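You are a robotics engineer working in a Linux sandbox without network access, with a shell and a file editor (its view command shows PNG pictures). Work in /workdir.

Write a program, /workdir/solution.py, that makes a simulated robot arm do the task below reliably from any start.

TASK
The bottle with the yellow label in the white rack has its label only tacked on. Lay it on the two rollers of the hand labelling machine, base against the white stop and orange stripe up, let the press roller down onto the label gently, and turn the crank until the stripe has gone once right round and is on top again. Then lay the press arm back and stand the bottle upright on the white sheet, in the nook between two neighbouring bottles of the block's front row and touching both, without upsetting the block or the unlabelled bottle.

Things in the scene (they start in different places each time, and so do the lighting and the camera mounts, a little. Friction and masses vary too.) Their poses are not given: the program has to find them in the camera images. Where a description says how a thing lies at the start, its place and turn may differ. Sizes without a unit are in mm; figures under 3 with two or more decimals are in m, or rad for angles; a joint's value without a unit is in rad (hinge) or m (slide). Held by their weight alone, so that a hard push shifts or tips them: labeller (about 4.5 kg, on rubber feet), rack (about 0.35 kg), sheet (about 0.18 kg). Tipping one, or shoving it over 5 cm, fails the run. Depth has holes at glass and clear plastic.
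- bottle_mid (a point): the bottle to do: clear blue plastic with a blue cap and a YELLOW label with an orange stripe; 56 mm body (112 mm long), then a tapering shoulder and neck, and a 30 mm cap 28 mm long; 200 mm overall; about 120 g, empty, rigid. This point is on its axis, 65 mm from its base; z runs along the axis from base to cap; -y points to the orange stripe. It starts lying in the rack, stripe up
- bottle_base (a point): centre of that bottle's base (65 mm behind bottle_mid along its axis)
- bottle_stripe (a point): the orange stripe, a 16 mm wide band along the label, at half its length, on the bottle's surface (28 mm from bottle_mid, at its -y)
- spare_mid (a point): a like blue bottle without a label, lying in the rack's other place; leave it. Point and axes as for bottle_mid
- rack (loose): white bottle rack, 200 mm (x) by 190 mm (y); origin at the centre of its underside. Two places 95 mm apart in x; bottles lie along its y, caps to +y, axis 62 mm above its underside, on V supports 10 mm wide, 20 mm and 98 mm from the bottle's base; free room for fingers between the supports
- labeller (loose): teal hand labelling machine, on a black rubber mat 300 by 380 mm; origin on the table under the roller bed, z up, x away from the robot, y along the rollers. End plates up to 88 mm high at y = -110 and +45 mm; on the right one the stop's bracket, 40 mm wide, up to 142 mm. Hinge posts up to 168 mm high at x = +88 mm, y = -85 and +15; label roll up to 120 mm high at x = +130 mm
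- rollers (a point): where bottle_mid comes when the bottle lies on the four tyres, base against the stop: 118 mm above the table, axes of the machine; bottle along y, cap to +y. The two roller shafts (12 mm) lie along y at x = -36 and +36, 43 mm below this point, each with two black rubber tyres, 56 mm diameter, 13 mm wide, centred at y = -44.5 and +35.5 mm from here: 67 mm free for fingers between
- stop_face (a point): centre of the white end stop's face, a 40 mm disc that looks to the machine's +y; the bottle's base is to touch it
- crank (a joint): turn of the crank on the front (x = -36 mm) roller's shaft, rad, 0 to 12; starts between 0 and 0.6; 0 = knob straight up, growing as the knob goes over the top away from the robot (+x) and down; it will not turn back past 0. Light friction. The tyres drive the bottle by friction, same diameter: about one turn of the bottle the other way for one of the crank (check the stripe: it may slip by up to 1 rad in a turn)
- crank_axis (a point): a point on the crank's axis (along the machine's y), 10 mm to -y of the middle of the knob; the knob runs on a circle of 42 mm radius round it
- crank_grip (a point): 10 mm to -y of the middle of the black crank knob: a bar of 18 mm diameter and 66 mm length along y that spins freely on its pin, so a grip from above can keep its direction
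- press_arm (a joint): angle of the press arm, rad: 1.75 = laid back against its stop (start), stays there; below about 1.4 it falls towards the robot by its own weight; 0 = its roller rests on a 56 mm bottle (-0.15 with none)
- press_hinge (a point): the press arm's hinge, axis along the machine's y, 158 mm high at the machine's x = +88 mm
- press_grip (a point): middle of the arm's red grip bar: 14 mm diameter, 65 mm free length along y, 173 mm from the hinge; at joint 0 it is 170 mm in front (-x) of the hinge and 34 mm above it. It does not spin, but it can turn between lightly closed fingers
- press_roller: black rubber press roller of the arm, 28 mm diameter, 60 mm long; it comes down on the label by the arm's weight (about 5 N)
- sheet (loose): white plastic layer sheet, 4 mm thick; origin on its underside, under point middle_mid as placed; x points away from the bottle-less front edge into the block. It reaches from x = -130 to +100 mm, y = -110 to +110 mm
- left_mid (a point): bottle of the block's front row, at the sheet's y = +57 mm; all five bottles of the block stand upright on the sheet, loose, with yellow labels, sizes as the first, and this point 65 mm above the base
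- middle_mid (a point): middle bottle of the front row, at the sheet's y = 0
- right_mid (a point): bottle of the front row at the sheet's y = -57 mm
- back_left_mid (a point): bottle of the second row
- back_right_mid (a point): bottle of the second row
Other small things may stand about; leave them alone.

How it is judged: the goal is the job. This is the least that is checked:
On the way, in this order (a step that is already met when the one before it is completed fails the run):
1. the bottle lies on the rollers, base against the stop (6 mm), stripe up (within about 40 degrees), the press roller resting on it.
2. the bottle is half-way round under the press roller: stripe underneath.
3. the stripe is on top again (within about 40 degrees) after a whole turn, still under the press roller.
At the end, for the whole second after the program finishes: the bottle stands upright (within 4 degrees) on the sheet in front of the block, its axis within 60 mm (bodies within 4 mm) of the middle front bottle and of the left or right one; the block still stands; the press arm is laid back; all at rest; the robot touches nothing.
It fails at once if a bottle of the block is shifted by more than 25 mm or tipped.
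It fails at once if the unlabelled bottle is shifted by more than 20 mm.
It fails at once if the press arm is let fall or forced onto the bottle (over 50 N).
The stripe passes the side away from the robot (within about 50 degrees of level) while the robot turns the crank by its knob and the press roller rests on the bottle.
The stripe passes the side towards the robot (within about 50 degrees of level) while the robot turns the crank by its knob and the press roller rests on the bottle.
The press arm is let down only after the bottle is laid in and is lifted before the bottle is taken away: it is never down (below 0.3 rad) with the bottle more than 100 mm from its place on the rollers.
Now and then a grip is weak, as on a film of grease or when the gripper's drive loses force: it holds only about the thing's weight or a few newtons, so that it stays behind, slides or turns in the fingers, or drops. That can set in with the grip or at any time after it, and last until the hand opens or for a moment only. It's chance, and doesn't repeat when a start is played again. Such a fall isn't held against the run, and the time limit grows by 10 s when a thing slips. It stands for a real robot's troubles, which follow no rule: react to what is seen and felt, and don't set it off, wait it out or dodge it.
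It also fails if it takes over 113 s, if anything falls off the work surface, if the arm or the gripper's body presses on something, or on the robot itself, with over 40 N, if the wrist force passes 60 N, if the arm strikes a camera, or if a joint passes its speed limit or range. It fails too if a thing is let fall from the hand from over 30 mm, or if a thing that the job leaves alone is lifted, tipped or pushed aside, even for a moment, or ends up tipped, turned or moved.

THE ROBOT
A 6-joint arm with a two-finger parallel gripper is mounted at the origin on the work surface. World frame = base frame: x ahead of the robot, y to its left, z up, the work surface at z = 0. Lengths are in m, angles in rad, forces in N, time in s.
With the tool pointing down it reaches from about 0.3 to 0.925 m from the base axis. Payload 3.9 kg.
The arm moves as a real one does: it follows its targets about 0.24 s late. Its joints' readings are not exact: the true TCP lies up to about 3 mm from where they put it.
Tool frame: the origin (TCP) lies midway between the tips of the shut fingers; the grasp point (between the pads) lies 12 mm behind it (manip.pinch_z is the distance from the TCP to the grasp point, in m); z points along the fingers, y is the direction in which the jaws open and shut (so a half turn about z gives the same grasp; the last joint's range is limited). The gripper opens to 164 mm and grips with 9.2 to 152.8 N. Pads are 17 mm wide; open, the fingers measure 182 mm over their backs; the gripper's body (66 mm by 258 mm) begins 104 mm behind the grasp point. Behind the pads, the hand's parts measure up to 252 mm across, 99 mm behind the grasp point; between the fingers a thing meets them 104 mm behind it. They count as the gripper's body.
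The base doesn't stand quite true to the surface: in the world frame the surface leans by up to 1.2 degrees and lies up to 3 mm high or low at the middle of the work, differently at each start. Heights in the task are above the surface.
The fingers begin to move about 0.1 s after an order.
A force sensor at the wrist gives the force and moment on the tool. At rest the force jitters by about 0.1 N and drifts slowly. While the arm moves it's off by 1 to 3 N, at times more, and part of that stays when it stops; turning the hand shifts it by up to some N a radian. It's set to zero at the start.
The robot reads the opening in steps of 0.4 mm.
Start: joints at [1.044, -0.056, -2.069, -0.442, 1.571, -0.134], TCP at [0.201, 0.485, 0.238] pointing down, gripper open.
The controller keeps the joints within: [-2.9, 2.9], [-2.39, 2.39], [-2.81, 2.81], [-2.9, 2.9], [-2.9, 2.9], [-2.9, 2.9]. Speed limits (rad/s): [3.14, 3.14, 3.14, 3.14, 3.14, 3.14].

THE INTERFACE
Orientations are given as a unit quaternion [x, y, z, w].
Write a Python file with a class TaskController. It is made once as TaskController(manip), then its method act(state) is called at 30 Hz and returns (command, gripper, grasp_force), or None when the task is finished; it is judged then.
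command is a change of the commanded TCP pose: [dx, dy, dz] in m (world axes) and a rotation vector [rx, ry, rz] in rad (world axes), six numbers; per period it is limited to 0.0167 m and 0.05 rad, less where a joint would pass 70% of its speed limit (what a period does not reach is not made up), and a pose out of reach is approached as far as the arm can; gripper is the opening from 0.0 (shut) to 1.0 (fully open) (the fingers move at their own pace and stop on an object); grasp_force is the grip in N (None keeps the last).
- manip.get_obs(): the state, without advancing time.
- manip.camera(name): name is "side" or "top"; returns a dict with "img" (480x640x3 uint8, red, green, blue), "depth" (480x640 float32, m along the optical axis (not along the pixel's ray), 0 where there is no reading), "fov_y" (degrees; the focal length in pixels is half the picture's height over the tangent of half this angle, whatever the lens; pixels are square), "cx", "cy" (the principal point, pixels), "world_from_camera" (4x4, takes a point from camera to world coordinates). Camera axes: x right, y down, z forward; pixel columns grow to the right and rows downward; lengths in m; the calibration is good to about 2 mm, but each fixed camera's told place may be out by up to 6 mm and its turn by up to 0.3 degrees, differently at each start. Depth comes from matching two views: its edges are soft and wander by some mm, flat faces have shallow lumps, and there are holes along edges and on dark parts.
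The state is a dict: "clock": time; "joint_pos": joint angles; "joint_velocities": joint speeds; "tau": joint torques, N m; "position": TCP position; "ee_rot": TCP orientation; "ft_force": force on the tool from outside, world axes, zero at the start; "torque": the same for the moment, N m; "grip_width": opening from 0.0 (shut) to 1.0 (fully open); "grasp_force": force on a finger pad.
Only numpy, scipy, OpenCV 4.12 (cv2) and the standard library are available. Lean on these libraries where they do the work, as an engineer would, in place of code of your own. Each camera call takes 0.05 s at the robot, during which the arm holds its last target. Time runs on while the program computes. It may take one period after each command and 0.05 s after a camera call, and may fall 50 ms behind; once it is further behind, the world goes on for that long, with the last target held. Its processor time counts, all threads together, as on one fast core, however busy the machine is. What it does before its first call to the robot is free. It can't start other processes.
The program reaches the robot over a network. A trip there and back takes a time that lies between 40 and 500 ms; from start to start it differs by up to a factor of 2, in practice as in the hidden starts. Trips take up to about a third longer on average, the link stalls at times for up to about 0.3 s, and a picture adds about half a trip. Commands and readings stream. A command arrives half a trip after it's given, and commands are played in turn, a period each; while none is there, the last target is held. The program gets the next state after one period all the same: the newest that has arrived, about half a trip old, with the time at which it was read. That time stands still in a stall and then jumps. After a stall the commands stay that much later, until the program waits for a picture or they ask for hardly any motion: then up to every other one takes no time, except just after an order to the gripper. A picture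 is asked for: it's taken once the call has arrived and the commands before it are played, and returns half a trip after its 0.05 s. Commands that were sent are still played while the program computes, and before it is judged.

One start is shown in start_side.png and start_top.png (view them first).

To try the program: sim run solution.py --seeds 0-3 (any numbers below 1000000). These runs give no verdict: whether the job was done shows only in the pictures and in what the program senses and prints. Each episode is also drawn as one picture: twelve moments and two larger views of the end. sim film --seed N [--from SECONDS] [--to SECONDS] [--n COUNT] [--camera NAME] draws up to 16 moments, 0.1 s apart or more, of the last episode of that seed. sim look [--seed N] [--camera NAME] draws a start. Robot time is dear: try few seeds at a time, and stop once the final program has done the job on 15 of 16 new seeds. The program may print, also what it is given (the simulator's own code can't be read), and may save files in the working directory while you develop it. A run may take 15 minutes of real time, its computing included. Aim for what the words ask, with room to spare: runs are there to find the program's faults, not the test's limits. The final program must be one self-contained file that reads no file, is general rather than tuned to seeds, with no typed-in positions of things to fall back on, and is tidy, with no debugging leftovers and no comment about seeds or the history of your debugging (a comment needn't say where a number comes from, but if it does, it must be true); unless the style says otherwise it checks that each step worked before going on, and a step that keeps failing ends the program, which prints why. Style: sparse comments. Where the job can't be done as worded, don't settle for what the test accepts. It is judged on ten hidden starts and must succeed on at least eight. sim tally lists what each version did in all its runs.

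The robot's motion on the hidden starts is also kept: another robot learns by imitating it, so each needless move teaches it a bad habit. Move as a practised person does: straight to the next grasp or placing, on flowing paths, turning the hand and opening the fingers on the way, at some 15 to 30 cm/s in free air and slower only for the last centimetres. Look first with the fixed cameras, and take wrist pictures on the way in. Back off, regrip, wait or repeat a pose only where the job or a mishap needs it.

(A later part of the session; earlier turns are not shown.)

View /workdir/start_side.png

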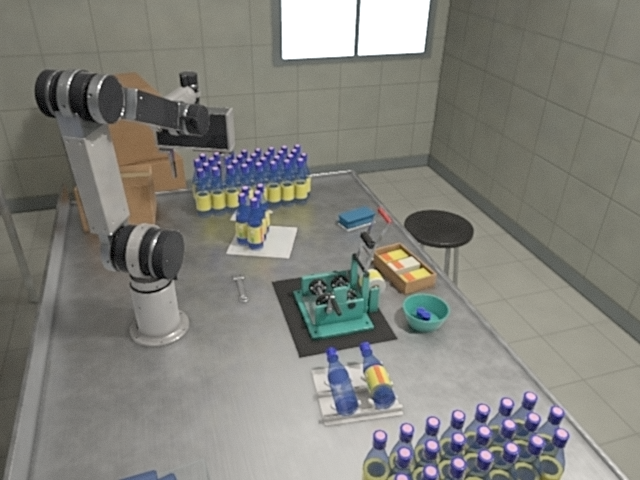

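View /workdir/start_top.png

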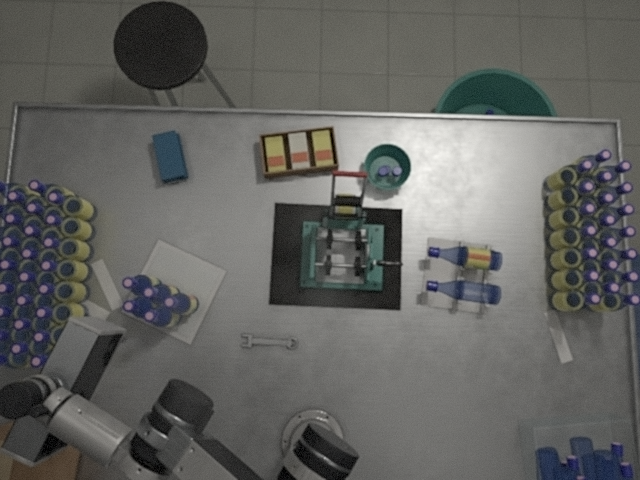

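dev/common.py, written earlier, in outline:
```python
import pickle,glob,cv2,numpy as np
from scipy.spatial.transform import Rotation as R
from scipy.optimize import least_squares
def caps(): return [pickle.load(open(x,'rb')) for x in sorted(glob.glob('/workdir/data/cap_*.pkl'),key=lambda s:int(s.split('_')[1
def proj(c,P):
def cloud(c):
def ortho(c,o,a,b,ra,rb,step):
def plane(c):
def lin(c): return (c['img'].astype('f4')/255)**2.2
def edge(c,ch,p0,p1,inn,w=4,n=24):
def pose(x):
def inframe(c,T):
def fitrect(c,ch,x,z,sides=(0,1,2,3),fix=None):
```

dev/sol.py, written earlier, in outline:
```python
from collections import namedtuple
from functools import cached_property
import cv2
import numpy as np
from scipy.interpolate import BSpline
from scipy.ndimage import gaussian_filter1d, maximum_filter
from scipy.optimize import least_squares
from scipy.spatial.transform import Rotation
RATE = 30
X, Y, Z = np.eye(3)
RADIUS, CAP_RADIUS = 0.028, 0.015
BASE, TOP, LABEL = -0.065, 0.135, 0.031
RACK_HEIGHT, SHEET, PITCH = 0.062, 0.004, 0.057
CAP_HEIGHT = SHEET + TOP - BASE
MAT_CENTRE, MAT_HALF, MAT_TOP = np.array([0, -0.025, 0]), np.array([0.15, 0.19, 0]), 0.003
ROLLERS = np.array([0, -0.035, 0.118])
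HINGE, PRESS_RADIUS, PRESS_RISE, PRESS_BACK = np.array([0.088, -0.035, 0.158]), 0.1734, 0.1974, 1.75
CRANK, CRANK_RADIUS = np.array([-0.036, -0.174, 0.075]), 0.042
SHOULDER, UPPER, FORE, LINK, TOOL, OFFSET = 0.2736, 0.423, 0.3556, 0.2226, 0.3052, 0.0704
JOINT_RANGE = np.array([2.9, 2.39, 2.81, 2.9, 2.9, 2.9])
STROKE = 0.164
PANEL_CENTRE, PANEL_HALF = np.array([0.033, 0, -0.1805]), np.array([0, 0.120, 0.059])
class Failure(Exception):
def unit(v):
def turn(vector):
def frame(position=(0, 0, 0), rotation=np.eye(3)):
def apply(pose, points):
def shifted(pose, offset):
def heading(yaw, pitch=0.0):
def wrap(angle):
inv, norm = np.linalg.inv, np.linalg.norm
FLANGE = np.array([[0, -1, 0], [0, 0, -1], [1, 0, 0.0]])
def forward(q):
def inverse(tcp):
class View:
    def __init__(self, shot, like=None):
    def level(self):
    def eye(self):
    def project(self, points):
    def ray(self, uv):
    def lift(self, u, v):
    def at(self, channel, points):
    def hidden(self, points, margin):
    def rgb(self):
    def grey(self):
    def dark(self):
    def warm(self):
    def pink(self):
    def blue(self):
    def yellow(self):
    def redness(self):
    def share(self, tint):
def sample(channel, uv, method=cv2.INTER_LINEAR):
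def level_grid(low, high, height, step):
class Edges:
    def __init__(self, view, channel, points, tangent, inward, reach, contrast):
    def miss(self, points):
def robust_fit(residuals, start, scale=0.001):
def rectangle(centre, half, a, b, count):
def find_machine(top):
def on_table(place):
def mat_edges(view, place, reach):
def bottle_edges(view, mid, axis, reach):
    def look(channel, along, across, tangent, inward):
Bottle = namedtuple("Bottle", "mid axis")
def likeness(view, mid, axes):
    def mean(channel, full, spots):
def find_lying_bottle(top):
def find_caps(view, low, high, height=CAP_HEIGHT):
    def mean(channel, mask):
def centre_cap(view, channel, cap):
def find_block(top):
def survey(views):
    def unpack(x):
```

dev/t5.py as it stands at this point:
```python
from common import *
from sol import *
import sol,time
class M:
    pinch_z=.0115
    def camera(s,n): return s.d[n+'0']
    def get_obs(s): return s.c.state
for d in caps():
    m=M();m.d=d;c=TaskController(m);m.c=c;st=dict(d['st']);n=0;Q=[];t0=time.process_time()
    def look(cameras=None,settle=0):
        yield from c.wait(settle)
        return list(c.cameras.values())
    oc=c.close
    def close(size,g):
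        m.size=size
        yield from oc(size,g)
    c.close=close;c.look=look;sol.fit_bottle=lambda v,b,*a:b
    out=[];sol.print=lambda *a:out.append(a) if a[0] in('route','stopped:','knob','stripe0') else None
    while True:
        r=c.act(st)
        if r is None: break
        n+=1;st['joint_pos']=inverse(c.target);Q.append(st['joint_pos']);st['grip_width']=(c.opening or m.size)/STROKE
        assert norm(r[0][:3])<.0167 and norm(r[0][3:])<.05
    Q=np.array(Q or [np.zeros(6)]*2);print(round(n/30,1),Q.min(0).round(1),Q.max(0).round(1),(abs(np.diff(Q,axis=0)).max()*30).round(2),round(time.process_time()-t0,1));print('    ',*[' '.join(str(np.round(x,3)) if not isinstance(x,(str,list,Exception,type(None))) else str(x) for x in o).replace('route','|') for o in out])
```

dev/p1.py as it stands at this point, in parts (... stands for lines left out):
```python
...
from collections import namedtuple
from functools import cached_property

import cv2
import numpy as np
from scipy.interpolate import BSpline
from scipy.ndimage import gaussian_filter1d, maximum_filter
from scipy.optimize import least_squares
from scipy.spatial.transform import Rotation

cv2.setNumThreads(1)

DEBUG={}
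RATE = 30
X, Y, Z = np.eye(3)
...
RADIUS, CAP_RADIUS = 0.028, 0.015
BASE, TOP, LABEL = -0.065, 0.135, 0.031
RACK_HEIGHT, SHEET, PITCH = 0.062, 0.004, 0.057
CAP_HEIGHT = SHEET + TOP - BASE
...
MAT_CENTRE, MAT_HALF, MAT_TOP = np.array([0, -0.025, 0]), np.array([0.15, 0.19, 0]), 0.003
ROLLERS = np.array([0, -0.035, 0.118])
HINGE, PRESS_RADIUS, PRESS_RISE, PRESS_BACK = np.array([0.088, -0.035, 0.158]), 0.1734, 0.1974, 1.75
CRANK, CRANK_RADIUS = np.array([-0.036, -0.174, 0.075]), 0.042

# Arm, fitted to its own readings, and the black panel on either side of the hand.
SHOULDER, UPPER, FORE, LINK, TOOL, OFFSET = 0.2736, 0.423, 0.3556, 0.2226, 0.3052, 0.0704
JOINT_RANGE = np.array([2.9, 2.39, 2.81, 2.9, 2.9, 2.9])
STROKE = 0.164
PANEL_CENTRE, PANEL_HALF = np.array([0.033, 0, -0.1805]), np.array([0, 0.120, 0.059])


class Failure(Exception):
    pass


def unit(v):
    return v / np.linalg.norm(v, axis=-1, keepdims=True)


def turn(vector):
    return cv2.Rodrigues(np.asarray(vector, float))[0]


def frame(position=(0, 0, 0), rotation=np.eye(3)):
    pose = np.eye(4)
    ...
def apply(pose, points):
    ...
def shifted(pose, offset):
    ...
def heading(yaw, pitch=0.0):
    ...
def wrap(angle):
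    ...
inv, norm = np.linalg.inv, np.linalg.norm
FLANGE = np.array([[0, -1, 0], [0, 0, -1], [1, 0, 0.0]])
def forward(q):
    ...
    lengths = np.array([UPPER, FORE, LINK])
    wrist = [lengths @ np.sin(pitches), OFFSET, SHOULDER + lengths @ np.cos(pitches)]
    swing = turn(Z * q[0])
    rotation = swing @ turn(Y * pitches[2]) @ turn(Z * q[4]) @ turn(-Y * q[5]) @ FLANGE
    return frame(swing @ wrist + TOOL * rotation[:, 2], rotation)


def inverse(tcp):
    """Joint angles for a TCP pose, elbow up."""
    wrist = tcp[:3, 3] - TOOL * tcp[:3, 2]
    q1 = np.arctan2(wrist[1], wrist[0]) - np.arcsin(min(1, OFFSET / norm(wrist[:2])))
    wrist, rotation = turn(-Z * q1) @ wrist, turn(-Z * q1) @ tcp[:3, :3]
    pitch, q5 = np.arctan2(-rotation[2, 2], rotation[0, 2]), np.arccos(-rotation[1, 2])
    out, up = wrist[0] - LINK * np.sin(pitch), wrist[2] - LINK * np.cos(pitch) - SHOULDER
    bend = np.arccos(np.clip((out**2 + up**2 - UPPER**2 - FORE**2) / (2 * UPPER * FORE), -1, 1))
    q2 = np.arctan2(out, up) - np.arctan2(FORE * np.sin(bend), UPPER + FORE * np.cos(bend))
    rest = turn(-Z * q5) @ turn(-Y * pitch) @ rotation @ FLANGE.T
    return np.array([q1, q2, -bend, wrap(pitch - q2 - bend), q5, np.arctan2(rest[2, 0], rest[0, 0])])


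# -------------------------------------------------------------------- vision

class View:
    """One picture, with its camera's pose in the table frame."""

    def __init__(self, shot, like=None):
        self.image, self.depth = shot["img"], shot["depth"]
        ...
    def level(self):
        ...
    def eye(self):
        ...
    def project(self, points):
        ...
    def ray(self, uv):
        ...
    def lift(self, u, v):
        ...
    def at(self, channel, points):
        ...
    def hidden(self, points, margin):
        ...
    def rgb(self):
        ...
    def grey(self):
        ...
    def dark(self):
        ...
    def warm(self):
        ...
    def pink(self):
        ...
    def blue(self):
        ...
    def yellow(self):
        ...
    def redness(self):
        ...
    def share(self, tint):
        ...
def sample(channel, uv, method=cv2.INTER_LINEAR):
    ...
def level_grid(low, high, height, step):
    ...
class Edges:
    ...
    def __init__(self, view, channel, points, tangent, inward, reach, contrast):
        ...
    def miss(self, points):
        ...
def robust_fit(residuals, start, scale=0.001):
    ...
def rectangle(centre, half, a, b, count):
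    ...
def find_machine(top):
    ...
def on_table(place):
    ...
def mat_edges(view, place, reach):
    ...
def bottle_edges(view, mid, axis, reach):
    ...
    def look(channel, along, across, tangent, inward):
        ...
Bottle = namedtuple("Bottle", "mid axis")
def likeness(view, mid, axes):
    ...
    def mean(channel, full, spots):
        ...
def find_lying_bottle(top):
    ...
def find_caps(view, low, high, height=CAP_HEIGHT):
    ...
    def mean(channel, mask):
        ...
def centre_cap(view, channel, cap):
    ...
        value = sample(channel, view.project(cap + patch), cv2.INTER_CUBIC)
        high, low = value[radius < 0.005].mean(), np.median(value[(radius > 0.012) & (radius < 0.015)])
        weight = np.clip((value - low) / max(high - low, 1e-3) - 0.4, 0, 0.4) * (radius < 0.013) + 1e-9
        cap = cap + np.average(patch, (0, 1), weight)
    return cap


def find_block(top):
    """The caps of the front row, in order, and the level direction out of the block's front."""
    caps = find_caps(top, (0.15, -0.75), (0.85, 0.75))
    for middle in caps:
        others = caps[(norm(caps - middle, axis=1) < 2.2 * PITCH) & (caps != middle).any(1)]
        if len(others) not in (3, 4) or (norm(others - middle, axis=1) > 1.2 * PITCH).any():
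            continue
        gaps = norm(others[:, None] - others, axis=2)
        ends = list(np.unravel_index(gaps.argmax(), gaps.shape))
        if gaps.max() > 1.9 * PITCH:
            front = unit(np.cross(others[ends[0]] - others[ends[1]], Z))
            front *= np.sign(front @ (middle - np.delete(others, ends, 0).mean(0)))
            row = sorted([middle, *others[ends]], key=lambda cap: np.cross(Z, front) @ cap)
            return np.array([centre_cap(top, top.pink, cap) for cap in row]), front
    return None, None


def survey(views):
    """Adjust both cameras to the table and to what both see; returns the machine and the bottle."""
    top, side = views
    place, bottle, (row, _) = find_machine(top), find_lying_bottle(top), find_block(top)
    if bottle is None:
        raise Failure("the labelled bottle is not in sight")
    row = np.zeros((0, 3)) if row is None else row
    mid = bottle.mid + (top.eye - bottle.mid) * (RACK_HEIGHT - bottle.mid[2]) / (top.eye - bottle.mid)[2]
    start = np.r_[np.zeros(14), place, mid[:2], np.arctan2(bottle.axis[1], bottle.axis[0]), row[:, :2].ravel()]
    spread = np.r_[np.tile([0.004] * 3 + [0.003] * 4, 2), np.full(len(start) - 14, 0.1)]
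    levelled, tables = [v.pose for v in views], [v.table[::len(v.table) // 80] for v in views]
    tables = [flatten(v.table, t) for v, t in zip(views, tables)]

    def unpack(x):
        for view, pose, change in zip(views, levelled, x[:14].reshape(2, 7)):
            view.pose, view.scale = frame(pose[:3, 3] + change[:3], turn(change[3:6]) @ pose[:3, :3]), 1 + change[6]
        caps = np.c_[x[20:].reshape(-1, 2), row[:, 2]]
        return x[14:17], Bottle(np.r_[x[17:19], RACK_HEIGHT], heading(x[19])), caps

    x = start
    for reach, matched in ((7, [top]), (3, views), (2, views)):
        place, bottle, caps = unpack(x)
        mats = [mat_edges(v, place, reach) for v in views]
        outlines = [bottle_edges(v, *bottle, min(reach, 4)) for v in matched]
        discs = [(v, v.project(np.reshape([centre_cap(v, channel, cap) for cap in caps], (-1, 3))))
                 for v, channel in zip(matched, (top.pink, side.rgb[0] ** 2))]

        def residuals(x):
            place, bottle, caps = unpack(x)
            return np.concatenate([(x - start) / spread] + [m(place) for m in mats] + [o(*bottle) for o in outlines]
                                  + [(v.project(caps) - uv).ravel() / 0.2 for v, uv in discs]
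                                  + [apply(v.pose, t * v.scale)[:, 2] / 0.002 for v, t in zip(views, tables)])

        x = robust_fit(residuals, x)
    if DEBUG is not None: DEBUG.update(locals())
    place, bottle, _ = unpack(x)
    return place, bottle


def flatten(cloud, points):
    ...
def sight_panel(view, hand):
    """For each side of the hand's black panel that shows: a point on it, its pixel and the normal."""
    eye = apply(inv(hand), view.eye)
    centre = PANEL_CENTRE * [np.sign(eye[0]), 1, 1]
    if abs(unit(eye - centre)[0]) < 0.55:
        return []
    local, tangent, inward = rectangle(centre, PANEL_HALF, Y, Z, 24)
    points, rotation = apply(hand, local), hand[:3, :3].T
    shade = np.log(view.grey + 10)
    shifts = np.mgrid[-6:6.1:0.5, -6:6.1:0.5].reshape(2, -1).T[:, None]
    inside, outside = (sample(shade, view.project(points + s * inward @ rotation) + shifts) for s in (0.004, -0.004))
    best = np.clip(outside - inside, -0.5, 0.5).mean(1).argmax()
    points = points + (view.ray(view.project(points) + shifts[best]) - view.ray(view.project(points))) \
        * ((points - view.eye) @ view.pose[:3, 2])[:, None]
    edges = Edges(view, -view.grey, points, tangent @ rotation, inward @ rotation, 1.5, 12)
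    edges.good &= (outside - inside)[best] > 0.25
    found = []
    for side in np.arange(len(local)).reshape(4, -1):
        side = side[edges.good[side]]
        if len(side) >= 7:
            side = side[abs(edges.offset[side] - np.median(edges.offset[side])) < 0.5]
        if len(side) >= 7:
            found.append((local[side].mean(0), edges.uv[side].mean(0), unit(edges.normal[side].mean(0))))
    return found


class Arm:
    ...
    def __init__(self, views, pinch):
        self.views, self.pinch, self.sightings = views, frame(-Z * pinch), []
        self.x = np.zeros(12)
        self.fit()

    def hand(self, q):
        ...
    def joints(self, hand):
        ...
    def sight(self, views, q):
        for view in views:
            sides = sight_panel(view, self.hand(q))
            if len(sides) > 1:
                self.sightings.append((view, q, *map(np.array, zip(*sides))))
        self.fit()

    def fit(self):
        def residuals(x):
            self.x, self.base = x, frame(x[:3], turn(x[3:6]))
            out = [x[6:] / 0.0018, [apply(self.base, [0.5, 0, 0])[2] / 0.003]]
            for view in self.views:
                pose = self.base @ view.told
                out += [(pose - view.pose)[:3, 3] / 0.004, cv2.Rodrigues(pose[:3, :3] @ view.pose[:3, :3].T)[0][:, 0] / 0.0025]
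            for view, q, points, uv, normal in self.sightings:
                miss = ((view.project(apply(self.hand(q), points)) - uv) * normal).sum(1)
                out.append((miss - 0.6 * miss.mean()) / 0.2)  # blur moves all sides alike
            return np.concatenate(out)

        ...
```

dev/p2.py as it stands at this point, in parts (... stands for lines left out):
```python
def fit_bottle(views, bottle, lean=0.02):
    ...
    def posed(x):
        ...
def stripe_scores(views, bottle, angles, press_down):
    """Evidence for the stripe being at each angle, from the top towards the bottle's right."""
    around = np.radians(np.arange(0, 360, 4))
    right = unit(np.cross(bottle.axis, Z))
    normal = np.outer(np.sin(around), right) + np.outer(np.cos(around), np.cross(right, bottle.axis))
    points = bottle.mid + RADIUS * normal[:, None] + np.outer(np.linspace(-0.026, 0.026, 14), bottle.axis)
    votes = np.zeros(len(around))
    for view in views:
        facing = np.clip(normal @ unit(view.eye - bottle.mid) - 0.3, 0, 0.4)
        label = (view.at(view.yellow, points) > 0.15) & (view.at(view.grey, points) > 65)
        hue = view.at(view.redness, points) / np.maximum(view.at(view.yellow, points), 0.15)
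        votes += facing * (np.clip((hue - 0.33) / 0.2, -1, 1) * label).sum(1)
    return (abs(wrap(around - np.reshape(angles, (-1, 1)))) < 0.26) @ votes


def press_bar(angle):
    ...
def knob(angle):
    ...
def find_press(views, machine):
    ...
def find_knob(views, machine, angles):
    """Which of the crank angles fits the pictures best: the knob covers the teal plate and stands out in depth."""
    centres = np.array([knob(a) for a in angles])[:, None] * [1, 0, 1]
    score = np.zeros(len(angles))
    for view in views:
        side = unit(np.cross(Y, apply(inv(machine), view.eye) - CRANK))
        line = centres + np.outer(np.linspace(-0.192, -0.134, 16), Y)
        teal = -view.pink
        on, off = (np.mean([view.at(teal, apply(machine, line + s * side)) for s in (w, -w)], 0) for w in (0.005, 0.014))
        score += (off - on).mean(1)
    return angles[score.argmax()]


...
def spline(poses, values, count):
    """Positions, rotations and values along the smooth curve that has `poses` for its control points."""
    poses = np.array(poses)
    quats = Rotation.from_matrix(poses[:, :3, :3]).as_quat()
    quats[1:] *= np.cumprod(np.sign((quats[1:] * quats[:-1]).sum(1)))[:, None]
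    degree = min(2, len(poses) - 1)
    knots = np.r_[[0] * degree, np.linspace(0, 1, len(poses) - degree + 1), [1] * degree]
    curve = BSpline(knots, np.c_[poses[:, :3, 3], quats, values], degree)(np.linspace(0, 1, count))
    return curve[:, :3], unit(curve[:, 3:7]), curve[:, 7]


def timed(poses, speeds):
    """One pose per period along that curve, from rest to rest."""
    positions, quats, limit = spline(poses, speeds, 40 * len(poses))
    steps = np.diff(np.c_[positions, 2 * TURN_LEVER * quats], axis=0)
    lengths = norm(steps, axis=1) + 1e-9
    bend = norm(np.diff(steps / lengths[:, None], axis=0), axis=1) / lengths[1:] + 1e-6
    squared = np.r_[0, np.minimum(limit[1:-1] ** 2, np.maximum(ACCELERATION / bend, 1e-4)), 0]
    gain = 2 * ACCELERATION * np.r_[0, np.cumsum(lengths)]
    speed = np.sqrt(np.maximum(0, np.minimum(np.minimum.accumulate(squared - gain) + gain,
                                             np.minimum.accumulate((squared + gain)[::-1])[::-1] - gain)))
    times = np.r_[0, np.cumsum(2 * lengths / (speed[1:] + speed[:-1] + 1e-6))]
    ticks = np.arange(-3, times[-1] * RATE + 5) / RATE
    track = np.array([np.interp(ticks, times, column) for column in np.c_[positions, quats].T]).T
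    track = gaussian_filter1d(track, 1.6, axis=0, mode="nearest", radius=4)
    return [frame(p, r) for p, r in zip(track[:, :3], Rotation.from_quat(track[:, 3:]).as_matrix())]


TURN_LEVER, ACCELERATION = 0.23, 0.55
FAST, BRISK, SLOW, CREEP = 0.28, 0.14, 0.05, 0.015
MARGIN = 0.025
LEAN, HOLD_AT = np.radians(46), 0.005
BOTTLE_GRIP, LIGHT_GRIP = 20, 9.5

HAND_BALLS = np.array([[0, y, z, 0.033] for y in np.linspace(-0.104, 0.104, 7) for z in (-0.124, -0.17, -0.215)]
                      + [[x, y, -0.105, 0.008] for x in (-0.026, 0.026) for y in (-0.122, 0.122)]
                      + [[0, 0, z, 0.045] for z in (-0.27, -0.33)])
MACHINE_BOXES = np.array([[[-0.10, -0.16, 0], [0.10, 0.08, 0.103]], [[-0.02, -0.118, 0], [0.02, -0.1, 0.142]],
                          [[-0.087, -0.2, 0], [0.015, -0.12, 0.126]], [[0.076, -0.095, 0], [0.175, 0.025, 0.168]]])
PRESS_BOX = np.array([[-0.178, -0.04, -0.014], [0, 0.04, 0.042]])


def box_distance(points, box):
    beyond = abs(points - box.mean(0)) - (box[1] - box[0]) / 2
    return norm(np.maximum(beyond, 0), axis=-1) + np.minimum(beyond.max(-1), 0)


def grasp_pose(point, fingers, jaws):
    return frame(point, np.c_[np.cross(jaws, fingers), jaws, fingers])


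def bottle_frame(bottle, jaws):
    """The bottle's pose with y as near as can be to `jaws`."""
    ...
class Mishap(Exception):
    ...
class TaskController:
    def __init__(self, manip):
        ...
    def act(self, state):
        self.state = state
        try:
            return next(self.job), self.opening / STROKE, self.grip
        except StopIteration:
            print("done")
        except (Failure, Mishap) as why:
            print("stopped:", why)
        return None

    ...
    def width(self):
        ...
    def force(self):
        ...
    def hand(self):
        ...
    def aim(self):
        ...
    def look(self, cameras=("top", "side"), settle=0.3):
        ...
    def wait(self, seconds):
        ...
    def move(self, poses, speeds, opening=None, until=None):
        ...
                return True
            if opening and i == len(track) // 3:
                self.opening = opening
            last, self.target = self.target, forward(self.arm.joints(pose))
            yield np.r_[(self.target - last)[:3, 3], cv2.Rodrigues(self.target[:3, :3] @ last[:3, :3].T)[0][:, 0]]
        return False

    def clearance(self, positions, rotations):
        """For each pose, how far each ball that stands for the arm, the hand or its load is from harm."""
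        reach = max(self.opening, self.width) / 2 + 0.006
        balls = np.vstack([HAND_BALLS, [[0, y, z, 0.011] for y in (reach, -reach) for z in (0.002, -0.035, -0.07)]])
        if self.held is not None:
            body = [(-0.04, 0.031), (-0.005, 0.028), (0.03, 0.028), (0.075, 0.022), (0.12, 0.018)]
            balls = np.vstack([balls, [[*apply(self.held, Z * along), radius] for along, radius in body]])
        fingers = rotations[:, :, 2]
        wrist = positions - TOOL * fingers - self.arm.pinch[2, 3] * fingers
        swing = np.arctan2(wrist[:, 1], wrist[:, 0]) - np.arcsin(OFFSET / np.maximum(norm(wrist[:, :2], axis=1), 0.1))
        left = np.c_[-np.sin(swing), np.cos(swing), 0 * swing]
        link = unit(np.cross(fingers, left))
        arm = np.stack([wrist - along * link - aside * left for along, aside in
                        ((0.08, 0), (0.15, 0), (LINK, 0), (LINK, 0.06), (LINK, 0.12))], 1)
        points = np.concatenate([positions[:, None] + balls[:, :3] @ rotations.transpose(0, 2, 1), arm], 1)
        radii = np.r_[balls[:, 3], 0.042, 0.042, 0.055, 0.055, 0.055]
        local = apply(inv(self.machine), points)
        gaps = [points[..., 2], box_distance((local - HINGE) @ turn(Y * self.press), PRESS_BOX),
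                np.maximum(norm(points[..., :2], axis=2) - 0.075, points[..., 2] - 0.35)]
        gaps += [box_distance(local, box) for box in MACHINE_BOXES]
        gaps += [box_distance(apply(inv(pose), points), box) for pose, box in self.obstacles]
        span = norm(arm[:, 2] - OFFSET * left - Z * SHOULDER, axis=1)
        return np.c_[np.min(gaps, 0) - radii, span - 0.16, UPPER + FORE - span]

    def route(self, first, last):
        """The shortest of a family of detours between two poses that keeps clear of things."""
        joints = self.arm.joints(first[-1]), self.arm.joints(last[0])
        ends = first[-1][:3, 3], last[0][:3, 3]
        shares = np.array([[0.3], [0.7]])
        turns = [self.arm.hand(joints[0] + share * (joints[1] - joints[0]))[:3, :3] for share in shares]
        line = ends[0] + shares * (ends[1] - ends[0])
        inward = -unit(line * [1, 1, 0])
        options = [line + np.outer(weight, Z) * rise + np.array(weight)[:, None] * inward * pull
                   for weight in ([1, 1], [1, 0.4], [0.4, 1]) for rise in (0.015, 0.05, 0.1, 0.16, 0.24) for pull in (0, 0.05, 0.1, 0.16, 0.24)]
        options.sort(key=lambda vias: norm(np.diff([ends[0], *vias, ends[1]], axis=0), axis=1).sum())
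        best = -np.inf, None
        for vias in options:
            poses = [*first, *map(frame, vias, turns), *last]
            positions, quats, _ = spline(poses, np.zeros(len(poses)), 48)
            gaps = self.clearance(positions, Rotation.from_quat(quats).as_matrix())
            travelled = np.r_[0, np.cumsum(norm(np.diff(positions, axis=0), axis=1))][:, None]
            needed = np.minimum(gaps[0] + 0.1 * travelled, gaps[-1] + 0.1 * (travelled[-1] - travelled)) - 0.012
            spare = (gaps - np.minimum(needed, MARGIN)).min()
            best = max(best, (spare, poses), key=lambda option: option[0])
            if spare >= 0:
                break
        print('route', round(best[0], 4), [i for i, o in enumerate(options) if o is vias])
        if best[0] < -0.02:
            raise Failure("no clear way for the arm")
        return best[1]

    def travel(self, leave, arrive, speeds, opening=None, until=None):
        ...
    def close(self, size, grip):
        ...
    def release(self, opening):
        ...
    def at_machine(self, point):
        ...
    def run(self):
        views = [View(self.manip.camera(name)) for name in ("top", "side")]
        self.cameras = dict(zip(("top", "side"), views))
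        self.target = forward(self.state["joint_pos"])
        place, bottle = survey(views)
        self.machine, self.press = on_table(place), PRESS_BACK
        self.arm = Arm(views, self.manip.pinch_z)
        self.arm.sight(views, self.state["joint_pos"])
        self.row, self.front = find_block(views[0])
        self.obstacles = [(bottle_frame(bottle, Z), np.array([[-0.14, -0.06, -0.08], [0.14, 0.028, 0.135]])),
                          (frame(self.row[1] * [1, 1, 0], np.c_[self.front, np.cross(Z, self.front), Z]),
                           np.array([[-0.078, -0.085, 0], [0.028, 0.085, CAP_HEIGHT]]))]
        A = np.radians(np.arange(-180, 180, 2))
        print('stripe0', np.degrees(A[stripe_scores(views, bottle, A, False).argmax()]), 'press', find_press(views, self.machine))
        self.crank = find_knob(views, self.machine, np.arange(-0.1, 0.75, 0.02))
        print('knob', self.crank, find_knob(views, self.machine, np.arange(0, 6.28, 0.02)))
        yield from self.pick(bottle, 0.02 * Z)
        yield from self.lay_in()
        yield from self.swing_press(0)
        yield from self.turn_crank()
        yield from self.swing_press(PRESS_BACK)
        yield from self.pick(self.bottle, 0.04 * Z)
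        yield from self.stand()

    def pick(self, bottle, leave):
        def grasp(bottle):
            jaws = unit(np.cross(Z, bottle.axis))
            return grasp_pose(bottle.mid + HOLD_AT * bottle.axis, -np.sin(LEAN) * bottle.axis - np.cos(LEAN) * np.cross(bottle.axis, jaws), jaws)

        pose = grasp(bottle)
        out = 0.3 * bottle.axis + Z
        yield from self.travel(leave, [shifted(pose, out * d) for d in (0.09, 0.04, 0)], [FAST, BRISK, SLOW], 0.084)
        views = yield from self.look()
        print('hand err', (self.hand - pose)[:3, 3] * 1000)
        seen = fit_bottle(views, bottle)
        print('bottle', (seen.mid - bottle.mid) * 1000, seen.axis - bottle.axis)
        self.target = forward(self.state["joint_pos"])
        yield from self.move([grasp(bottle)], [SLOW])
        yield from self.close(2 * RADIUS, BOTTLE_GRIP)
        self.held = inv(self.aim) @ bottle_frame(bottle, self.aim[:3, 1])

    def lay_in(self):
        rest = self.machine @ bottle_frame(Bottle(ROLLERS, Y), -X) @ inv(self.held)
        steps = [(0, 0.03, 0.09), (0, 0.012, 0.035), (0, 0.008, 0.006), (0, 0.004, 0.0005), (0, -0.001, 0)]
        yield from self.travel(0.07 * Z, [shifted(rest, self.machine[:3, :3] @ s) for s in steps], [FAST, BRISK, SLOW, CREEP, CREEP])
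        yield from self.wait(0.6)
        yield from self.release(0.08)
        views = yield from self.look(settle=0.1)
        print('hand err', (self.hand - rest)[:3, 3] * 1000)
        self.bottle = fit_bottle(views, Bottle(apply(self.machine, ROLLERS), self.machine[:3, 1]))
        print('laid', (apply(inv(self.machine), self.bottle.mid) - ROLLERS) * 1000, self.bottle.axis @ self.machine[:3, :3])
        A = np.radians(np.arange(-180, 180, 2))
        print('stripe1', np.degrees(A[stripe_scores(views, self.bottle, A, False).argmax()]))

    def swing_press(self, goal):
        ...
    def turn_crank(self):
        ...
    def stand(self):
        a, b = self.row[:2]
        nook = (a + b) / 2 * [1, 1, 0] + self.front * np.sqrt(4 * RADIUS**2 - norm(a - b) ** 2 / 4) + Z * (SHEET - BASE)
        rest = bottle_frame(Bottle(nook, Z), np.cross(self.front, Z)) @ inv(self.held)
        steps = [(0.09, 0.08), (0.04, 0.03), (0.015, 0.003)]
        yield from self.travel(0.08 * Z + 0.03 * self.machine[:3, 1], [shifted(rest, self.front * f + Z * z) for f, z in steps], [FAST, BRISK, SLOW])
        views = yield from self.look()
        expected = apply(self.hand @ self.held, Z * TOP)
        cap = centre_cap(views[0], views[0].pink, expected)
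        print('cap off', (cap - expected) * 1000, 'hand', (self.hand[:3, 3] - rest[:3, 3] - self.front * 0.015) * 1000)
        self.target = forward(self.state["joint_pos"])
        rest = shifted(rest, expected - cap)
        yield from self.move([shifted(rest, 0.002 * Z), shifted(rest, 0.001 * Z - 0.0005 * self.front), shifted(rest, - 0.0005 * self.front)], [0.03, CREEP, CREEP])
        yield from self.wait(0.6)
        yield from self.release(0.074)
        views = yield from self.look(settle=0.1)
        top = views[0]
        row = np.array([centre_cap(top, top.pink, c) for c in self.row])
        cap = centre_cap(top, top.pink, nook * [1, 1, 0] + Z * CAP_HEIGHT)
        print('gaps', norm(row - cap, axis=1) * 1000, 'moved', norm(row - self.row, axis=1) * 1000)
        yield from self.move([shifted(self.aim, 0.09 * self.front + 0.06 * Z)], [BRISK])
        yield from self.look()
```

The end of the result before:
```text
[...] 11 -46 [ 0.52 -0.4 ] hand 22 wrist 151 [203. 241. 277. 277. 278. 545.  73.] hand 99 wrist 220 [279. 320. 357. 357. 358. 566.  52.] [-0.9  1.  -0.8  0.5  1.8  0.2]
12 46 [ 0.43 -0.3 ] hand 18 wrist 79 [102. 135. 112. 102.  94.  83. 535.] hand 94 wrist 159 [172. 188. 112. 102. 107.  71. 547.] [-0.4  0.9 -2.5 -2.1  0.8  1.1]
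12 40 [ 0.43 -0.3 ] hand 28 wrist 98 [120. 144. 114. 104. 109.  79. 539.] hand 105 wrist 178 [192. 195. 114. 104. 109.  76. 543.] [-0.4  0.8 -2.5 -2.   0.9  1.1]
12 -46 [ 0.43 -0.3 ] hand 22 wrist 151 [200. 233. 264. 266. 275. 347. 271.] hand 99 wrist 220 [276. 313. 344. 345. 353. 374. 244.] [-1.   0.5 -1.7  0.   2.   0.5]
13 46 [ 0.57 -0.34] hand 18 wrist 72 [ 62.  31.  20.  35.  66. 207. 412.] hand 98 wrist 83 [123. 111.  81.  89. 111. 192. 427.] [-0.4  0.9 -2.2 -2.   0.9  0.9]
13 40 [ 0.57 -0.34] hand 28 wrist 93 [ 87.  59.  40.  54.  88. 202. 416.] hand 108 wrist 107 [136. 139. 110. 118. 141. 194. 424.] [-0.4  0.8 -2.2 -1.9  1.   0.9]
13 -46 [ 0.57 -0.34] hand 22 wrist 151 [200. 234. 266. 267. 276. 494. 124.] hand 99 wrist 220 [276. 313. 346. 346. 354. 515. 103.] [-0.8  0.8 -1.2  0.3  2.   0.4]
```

```bash
cd /workdir; cat > dev/t7.py <<'E'
from common import *
from sol import *
for d in caps()[:6]:
    V=[View(d['top0']),View(d['side0'])];survey(V)
    c=find_caps(V[0],(.1,-.9),(.95,-.55));c=c[np.argsort(-c[:,1])];print(len(c),c[:7,:2].round(2).tolist())
    c=find_caps(V[0],(.1,.56),(.95,.9));c=c[np.argsort(c[:,1])];print('  ',len(c),c[:7,:2].round(2).tolist())
log,pics=pickle.load(open('data/explore.pkl','rb'))
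V=[View(pics[0]['top']),View(pics[0]['side'])];survey(V);A=Arm(V,.0115)
for p in pics:
    q=p['st']['joint_pos'];h0=A.hand(q);W=[View(p['top'],V[0]),View(p['side'],V[1])];A.sight(W,q);print((A.hand(q)-h0)[:3,3]*1e3)
print(A.x,A.residuals[:19])
for v,q,pt,uv,n in A.sightings:
    h=A.hand(q);g=np.array([[pt[0,0],y,z] for y in np.linspace(-.1,.1,21) for z in np.linspace(-.22,-.14,9)]);P=apply(h,g)
    dep=sample(v.depth,v.project(P),cv2.INTER_NEAREST)*v.scale;e=(dep-(P-v.eye)@v.pose[:3,2])[dep>0];e=e[abs(e)<.015]
    print('T' if v.eye[2]>1.2 else 'S',(pt[:,1:]*1000).round().tolist(),((v.project(apply(h,pt))-uv)*n).sum(1).round(2),len(e),np.median(e)*1e3,e.std()*1e3)
E
OPENBLAS_NUM_THREADS=1 python3 dev/t7.py
```

```text
23 [[0.4, -0.69], [0.46, -0.69], [0.57, -0.69], [0.51, -0.69], [0.63, -0.69], [0.69, -0.69], [0.74, -0.69]]
   23 [[0.22, 0.67], [0.28, 0.67], [0.33, 0.67], [0.39, 0.67], [0.45, 0.67], [0.51, 0.67], [0.62, 0.67]]
23 [[0.4, -0.7], [0.46, -0.7], [0.57, -0.7], [0.51, -0.7], [0.63, -0.7], [0.69, -0.7], [0.75, -0.7]]
   32 [[0.28, 0.66], [0.34, 0.66], [0.45, 0.66], [0.63, 0.66], [0.57, 0.66], [0.51, 0.66], [0.39, 0.66]]
28 [[0.4, -0.7], [0.46, -0.7], [0.52, -0.7], [0.58, -0.7], [0.64, -0.7], [0.7, -0.7], [0.75, -0.7]]
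   28 [[0.28, 0.67], [0.46, 0.67], [0.4, 0.67], [0.34, 0.67], [0.57, 0.67], [0.63, 0.67], [0.51, 0.67]]
24 [[0.41, -0.69], [0.46, -0.69], [0.52, -0.69], [0.58, -0.69], [0.64, -0.69], [0.75, -0.69], [0.7, -0.69]]
   36 [[0.46, 0.67], [0.52, 0.67], [0.63, 0.67], [0.4, 0.67], [0.57, 0.67], [0.34, 0.67], [0.28, 0.67]]
26 [[0.4, -0.7], [0.45, -0.7], [0.51, -0.7], [0.57, -0.7], [0.69, -0.7], [0.74, -0.7], [0.63, -0.7]]
   33 [[0.39, 0.67], [0.51, 0.67], [0.62, 0.67], [0.57, 0.67], [0.45, 0.67], [0.22, 0.67], [0.33, 0.67]]
22 [[0.4, -0.7], [0.46, -0.7], [0.57, -0.7], [0.52, -0.7], [0.63, -0.7], [0.69, -0.7], [0.75, -0.7]]
   28 [[0.63, 0.67], [0.57, 0.67], [0.51, 0.67], [0.45, 0.67], [0.22, 0.67], [0.28, 0.67], [0.4, 0.67]]
[ 1.1685  0.138  -0.9913]
[-3.2789  0.0269  0.3228]
[-2.4612 -2.3446 -0.6736]
[0.0473 0.0115 0.3953]
[0.4163 0.0855 0.1124]
[ 0.001  -0.0002 -0.0008 -0.0118 -0.0029 -0.0019 -0.001  -0.0023 -0.009   0.0003  0.0009 -0.0003] [-0.5691 -1.2811 -4.9764  0.1529  0.5263 -0.1539  0.2283  0.4235  0.8552  1.9921 -0.4499  0.1208 -2.101  -0.3279 -1.3396  0.0268  0.8323  0.3522  0.3634]
S [[120.0, -181.0], [-120.0, -151.0], [-5.0, -122.0]] [-0.22 -0.4  -0.59] 69 1.533115077255509 6.134546897479979
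T [[120.0, -178.0], [-120.0, -186.0], [9.0, -122.0], [4.0, -239.0]] [-0.23  0.15  0.05  0.29] 160 1.0229431271681078 3.6572334037295398
S [[120.0, -181.0], [-120.0, -181.0], [-0.0, -122.0], [5.0, -239.0]] [ 0.14 -0.24  0.18  0.21] 165 0.12038263791502857 3.357416872503405
T [[120.0, -183.0], [-120.0, -183.0], [-5.0, -122.0], [-20.0, -240.0]] [ 0.14 -0.03  0.22 -0.09] 164 -0.14542910688997157 3.0141647108077487
S [[120.0, -176.0], [-120.0, -181.0], [-0.0, -122.0], [-23.0, -240.0]] [-0.   -0.3   0.29  0.03] 172 -0.17327963570024085 5.067228404796317
S [[120.0, -195.0], [-120.0, -178.0], [4.0, -122.0], [-11.0, -240.0]] [-0.14 -0.09 -0.15  0.09] 154 1.540994379224947 3.6601833323634994
T [[-120.0, -181.0], [-46.0, -121.0]] [-0.27 -0.44] 84 -4.737362271577394 3.1373027276932723
```

```bash
cd /workdir; python3 - <<'E'
s=open('dev/p1.py').read()
a=s.index('def inverse');b=s.index('# -------------------------------------------------------------------- vision')
s=s[:a]+'''def posture(tcp):
    """Joint angles, elbow up, for one TCP pose or several; also the wrist and the axes of joints 4 and 5."""
    x, y, z, position = np.moveaxis(tcp[..., :3, :], -1, 0)
    wrist = position - TOOL * z
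    q1 = np.arctan2(wrist[..., 1], wrist[..., 0]) - np.arcsin(np.minimum(1, OFFSET / norm(wrist[..., :2], axis=-1)))
    ahead = np.stack([np.cos(q1), np.sin(q1), 0 * q1], -1)
    left = np.cross(Z, ahead)
    link = unit(np.cross(z, left))
    pitch = np.arctan2(dot(link, ahead), link[..., 2])
    out, up = dot(wrist - LINK * link, ahead), (wrist - LINK * link)[..., 2] - SHOULDER
    bend = np.arccos(np.clip((out**2 + up**2 - UPPER**2 - FORE**2) / (2 * UPPER * FORE), -1, 1))
    q2 = np.arctan2(out, up) - np.arctan2(FORE * np.sin(bend), UPPER + FORE * np.cos(bend))
    q = [q1, q2, -bend, wrap(pitch - q2 - bend), np.arccos(-dot(z, left)), np.arctan2(-dot(link, y), dot(link, x))]
    return np.stack(q, -1), wrist, left, link


def inverse(tcp):
    return posture(tcp)[0]


'''+s[b:]
s=s.replace("def turn(vector):","def dot(a, b):\n    return (a * b).sum(-1)\n\n\ndef turn(vector):")
s=s.replace("JOINT_RANGE = np.array([2.9, 2.39, 2.81, 2.9, 2.9, 2.9])","JOINT_LOW, JOINT_HIGH = np.array([[-2.8, -2.2, -2.75, -2.45, 0.3, -2.85], [2.8, 2.2, -0.25, 2.0, 2.85, 2.85]])")
s=s.replace('''    """For each side of the hand's black panel that shows: a point on it, its pixel and the normal."""''','''    """The misfit of the hand's black panel as a function of the hand's pose; None if it does not show."""''')
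s=s.replace("0.55:\n        return []","0.55:\n        return None")
s=s.replace('''    return found

''','''    if len(found) < 2:
        return None
    marks, uv, normal = map(np.array, zip(*found))
    face = centre + PANEL_HALF * 0.8 * np.mgrid[:1, -1:1:21j, -1:1:9j].reshape(3, -1).T
    seen = view.lift(*np.clip(view.project(apply(hand, face)).round().astype(int), 0, [639, 479]).T)
    seen = seen[abs(apply(inv(hand), seen)[:, 0] - centre[0]) < 0.014]

    def misfit(hand):
        miss = dot(view.project(apply(hand, marks)) - uv, normal)
        off = np.mean(apply(inv(hand), seen)[:, 0]) - centre[0] if len(seen) > 100 else 0
        return np.r_[(miss - 0.6 * miss.mean()) / 0.2, off / 0.001]  # blur moves all sides alike

    return misfit

''')
a=s.index("        for view in views:\n            sides");b=s.index("        self.fit()\n\n    def fit")
s=s[:a]+'''        seen = [sight_panel(view, self.hand(q)) for view in views]
        self.sightings += [(q, misfit) for misfit in seen if misfit]
'''+s[b:]
a=s.index("            for view, q, points, uv");b=s.index("            return np.concatenate(out)")
s=s[:a]+"            out += [misfit(self.hand(q)) for q, misfit in self.sightings]\n"+s[b:]
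s=s.replace("def find_block(top):",'''def cap_groups(top):
    """The caps of all upright bottles, in groups that stand together."""
    caps = find_caps(top, (0.1, -0.85), (0.95, 0.85))
    count, group = connected_components(cdist(caps, caps) < 1.5 * PITCH)
    return [caps[group == i] for i in range(count)]


def find_block(top, groups):''')
a=s.index("    caps = find_caps(top, (0.15");b=s.index("def survey")
s=s[:a]+'''    for caps in sorted(groups, key=len, reverse=True):
        gaps = cdist(caps, caps)
        ends = list(np.unravel_index(gaps.argmax(), gaps.shape))
        off_middle = norm(caps - caps[ends].mean(0), axis=1)
        if len(caps) in (4, 5) and abs(gaps.max() - 2 * PITCH) < 0.008 and off_middle.min() < 0.006:
            front = unit(np.cross(caps[ends[0]] - caps[ends[1]], Z))
            front *= np.sign(front @ (caps[ends[0]] - caps.mean(0)))
            row = sorted(caps[[*ends, off_middle.argmin()]], key=lambda cap: np.cross(Z, front) @ cap)
            return np.array([centre_cap(top, top.pink, cap) for cap in row]), front
    return None, None


'''+s[b:]
s=s.replace("find_block(top)\n","find_block(top, cap_groups(top))\n").replace("from scipy.spatial.transform","from scipy.sparse.csgraph import connected_components\nfrom scipy.spatial.distance import cdist\nfrom scipy.spatial.transform")
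open('dev/p1.py','w').write(s)

s=open('dev/p2.py').read()
s=s.replace('''    return curve[:, :3], unit(curve[:, 3:7]), curve[:, 7]
''','''    return np.c_[curve[:, :3], unit(curve[:, 3:7])], curve[:, 7]


def frames(track):
    poses = np.tile(np.eye(4), (len(track), 1, 1))
    poses[:, :3, 3], poses[:, :3, :3] = track[:, :3], Rotation.from_quat(track[:, 3:]).as_matrix()
    return poses
''').replace("positions, quats, limit = spline(poses, speeds, 40 * len(poses))","curve, limit = spline(poses, speeds, 40 * len(poses))").replace("np.c_[positions, 2 * TURN_LEVER * quats]","np.c_[curve[:, :3], 2 * TURN_LEVER * curve[:, 3:]]").replace("for column in np.c_[positions, quats].T]","for column in curve.T]")
s=s.replace('''    track = gaussian_filter1d(track, 1.6, axis=0, mode="nearest", radius=4)
    return [frame(p, r) for p, r in zip(track[:, :3], Rotation.from_quat(track[:, 3:]).as_matrix())]
''','''    return frames(gaussian_filter1d(track, 1.6, axis=0, mode="nearest", radius=4))
''')
s=s.replace("def clearance(self, positions, rotations):","def clearance(self, poses):")
a=s.index("        fingers = rotations[:, :, 2]");b=s.index("        arm = np.stack([wrist")
s=s[:a]+"        q, wrist, left, link = posture(poses @ inv(self.arm.pinch))\n"+s[b:]
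s=s.replace("positions[:, None] + balls[:, :3] @ rotations.transpose(0, 2, 1)","poses[:, None, :3, 3] + balls[:, :3] @ poses[:, :3, :3].transpose(0, 2, 1)")
a=s.index("        span = norm(arm");b=s.index("    def route")
s=s[:a]+"        return np.c_[np.min(gaps, 0) - radii, 0.2 * np.minimum(q - JOINT_LOW, JOINT_HIGH - q)]\n\n"+s[b:]
s=s.replace("""            positions, quats, _ = spline(poses, np.zeros(len(poses)), 48)
            gaps = self.clearance(positions, Rotation.from_quat(quats).as_matrix())
""","""            curve = spline(poses, np.zeros(len(poses)), 48)[0]
            gaps = self.clearance(frames(curve))
""").replace("np.diff(positions, axis=0)","np.diff(curve[:, :3], axis=0)")
s=s.replace("self.row, self.front = find_block(views[0])","groups = cap_groups(views[0])\n        self.row, self.front = find_block(views[0], groups)")
a=s.index("        self.obstacles = [");b=s.index("        A = np.radians(np.arange(-180, 180, 2))\n        print('stripe0'")
s=s[:a]+'''        self.obstacles = [(bottle_frame(bottle, Z), np.array([[-0.14, -0.06, -0.08], [0.14, 0.028, 0.135]]))]
        self.obstacles += [standing_box(caps) for caps in groups]
'''+s[b:]
s=s.replace("def grasp_pose(",'''def standing_box(caps):
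    """A frame and a box round a group of upright bottles."""
    centre, size, angle = cv2.minAreaRect(caps[:, :2].astype("f4"))
    half = np.array(size) / 2 + RADIUS
    return on_table([*centre, np.radians(angle)]), np.array([[*-half, -1], [*half, CAP_HEIGHT]])


def grasp_pose(''')
s=s.replace("yield from self.pick(bottle, 0.02 * Z)","yield from self.pick(bottle, 0.02 * Z, (-LEAN, LEAN))").replace("self.pick(self.bottle, 0.04 * Z)","self.pick(self.bottle, 0.04 * Z, (LEAN,))").replace("def pick(self, bottle, leave):","def pick(self, bottle, leave, leans):").replace("def grasp(bottle):","def grasp(bottle, lean):").replace("-np.sin(LEAN) * bottle.axis - np.cos(LEAN) *","-np.sin(lean) * bottle.axis - np.cos(lean) *").replace("bottle.mid + HOLD_AT * bottle.axis","bottle.mid + HOLD_AT * (lean > 0) * bottle.axis")
s=s.replace("""        pose = grasp(bottle)
        out = 0.3 * bottle.axis + Z
""","""        room = [self.clearance(np.array([grasp(bottle, lean)]))[0, np.r_[:27, 33:44]].min() for lean in leans]
        print('room', np.round(room, 3))
        lean = leans[np.argmax(np.minimum(room, 0.017))]
        pose = grasp(bottle, lean)
        out = 0.3 * np.sign(lean) * bottle.axis + Z
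""").replace("[grasp(bottle)], [SLOW]","[grasp(bottle, lean)], [SLOW]")
s=s.replace("steps = [(0, 0.03, 0.09), (0, 0.012, 0.035), (0, 0.008, 0.006), (0, 0.004, 0.0005), (0, -0.001, 0)]","steps = [(0, 0.006, 0.09), (0, 0.006, 0.035), (0, 0.006, 0.006), (0, 0.004, 0.0005), (0, -0.001, 0)]").replace("np.radians(46)","np.radians(48)")
s=s.replace("0.08 * Z + 0.03 * self.machine[:3, 1]","0.08 * Z + 0.03 * self.machine[:3, 1]")
open('dev/p2.py','w').write(s)
E
sed -i "s/'stripe0')/'room')/; s/'knob',//" dev/t5.py; cat dev/p1.py dev/p2.py > dev/sol.py; OPENBLAS_NUM_THREADS=1 python3 dev/t5.py
```

```text
45.4 [-0.9 -0.3 -2.6 -1.3  0.8 -0.1] [ 1.   0.9 -0.8  0.5  2.3  2.1] 0.82 2.1
     room [0.02  0.015] | 0.012 [0] | -0.002 [74] | 0.007 [23] | 0.012 [0] | 0.01 [0] room [0.017] | 0.001 [11] | 0.012 [0]
45.0 [-1.  -0.4 -2.6 -1.3  0.8 -0.2] [ 1.   0.9 -0.8  0.7  2.3  2.1] 0.98 1.7
     room [ 0.003 -0.006] | 0.008 [0] | -0.002 [74] | 0.007 [23] | 0.012 [0] | 0.011 [0] room [0.017] | 0.0 [11] | 0.012 [0]
44.6 [-1.  -0.3 -2.4 -1.2  0.8 -0.1] [ 1.   0.9 -0.8  0.5  2.3  1.9] 0.81 1.9
     room [0.02  0.015] | 0.012 [0] | -0.002 [74] | 0.007 [23] | 0.012 [0] | 0.01 [0] room [0.017] | 0.001 [10] | 0.012 [0]
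47.1 [-0.5 -0.6 -2.6 -1.3  0.7 -0.1] [ 1.   0.7 -1.3  0.3  2.1  2.1] 1.19 1.9
     room [0.002 0.015] | 0.007 [0] | -0.002 [74] | 0.007 [23] | 0.012 [0] | 0.01 [0] room [0.017] | 0.0 [11] | 0.012 [0]
45.6 [-1.1 -0.5 -2.5 -1.2  0.8 -0.1] [ 1.   0.5 -1.3  0.3  2.3  2.2] 0.82 1.7
     room [0.02  0.015] | 0.012 [0] | -0.002 [74] | 0.007 [23] | 0.011 [0] | 0.009 [0] room [0.017] | 0.003 [13] | 0.012 [0]
45.0 [-1.1 -0.4 -2.5 -1.3  0.8 -0.1] [ 1.   1.  -0.6  0.6  2.3  2.1] 0.85 1.7
     room [0.02  0.015] | 0.012 [0] | -0.002 [74] | 0.007 [23] | 0.012 [0] | 0.011 [0] room [0.017] | 0.0 [11] | 0.012 [0]
47.4 [-0.5 -0.6 -2.6 -1.5  0.8 -0.1] [ 1.   0.8 -1.3  0.4  2.1  2.2] 1.4 1.8
     room [-0.031  0.015] | 0.009 [4] | -0.004 [74] | 0.005 [23] | 0.012 [0] | 0.011 [0] room [0.017] | 0.003 [13] | 0.012 [0]
44.8 [-0.9 -0.3 -2.6 -1.3  0.8 -0.1] [ 1.   0.7 -1.2  0.5  2.3  2.2] 0.9 1.6
     room [ 0.02 -0.01] | 0.012 [0] | -0.002 [74] | 0.007 [23] | 0.012 [0] | 0.01 [0] room [0.017] | 0.003 [13] | 0.012 [0]
45.7 [-0.9 -0.4 -2.6 -1.3  0.8 -0.1] [ 1.   0.8 -1.1  0.4  2.3  2.2] 0.79 1.9
     room [0.02  0.015] | 0.012 [3] | -0.002 [74] | 0.007 [23] | 0.012 [0] | 0.01 [0] room [0.017] | 0.004 [13] | 0.012 [0]
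45.0 [-0.9 -0.3 -2.4 -1.2  0.8 -0.1] [ 1.   0.9 -0.9  0.5  2.2  1.9] 0.75 1.7
     room [0.02  0.015] | 0.012 [0] | -0.002 [74] | 0.007 [23] | 0.012 [0] | 0.011 [0] room [0.017] | 0.001 [10] | 0.012 [0]
44.9 [-1.  -0.4 -2.6 -1.3  0.8 -0.1] [ 1.   0.9 -0.8  0.5  2.3  2.2] 0.89 2.1
     room [-0.022 -0.042] | -0.002 [74] | -0.002 [74] | 0.007 [23] | 0.012 [0] | 0.011 [0] room [0.017] | 0.004 [13] | 0.012 [0]
45.1 [-0.9 -0.3 -2.5 -1.2  0.8 -0.2] [ 1.   1.1 -0.4  0.9  2.3  2.1] 1.28 1.6
     room [ 0.02 -0.01] | 0.012 [0] | -0.002 [74] | 0.007 [23] | 0.012 [0] | 0.011 [0] room [0.017] | 0.001 [11] | 0.012 [0]
44.5 [-1.  -0.4 -2.5 -1.2  0.8 -0.1] [ 1.   0.9 -0.9  0.5  2.3  2.1] 0.86 1.4
     room [0.02  0.015] | 0.012 [0] | -0.002 [74] | 0.007 [23] | 0.012 [0] | 0.012 [0] room [0.017] | 0.0 [11] | 0.012 [0]
44.9 [-0.9 -0.3 -2.6 -1.3  0.8 -0.1] [ 1.   0.9 -0.9  0.5  2.3  2.2] 0.94 1.5
     room [0.02  0.015] | 0.008 [0] | -0.002 [74] | 0.007 [23] | 0.011 [0] | 0.01 [0] room [0.017] | 0.003 [13] | 0.012 [0]
```

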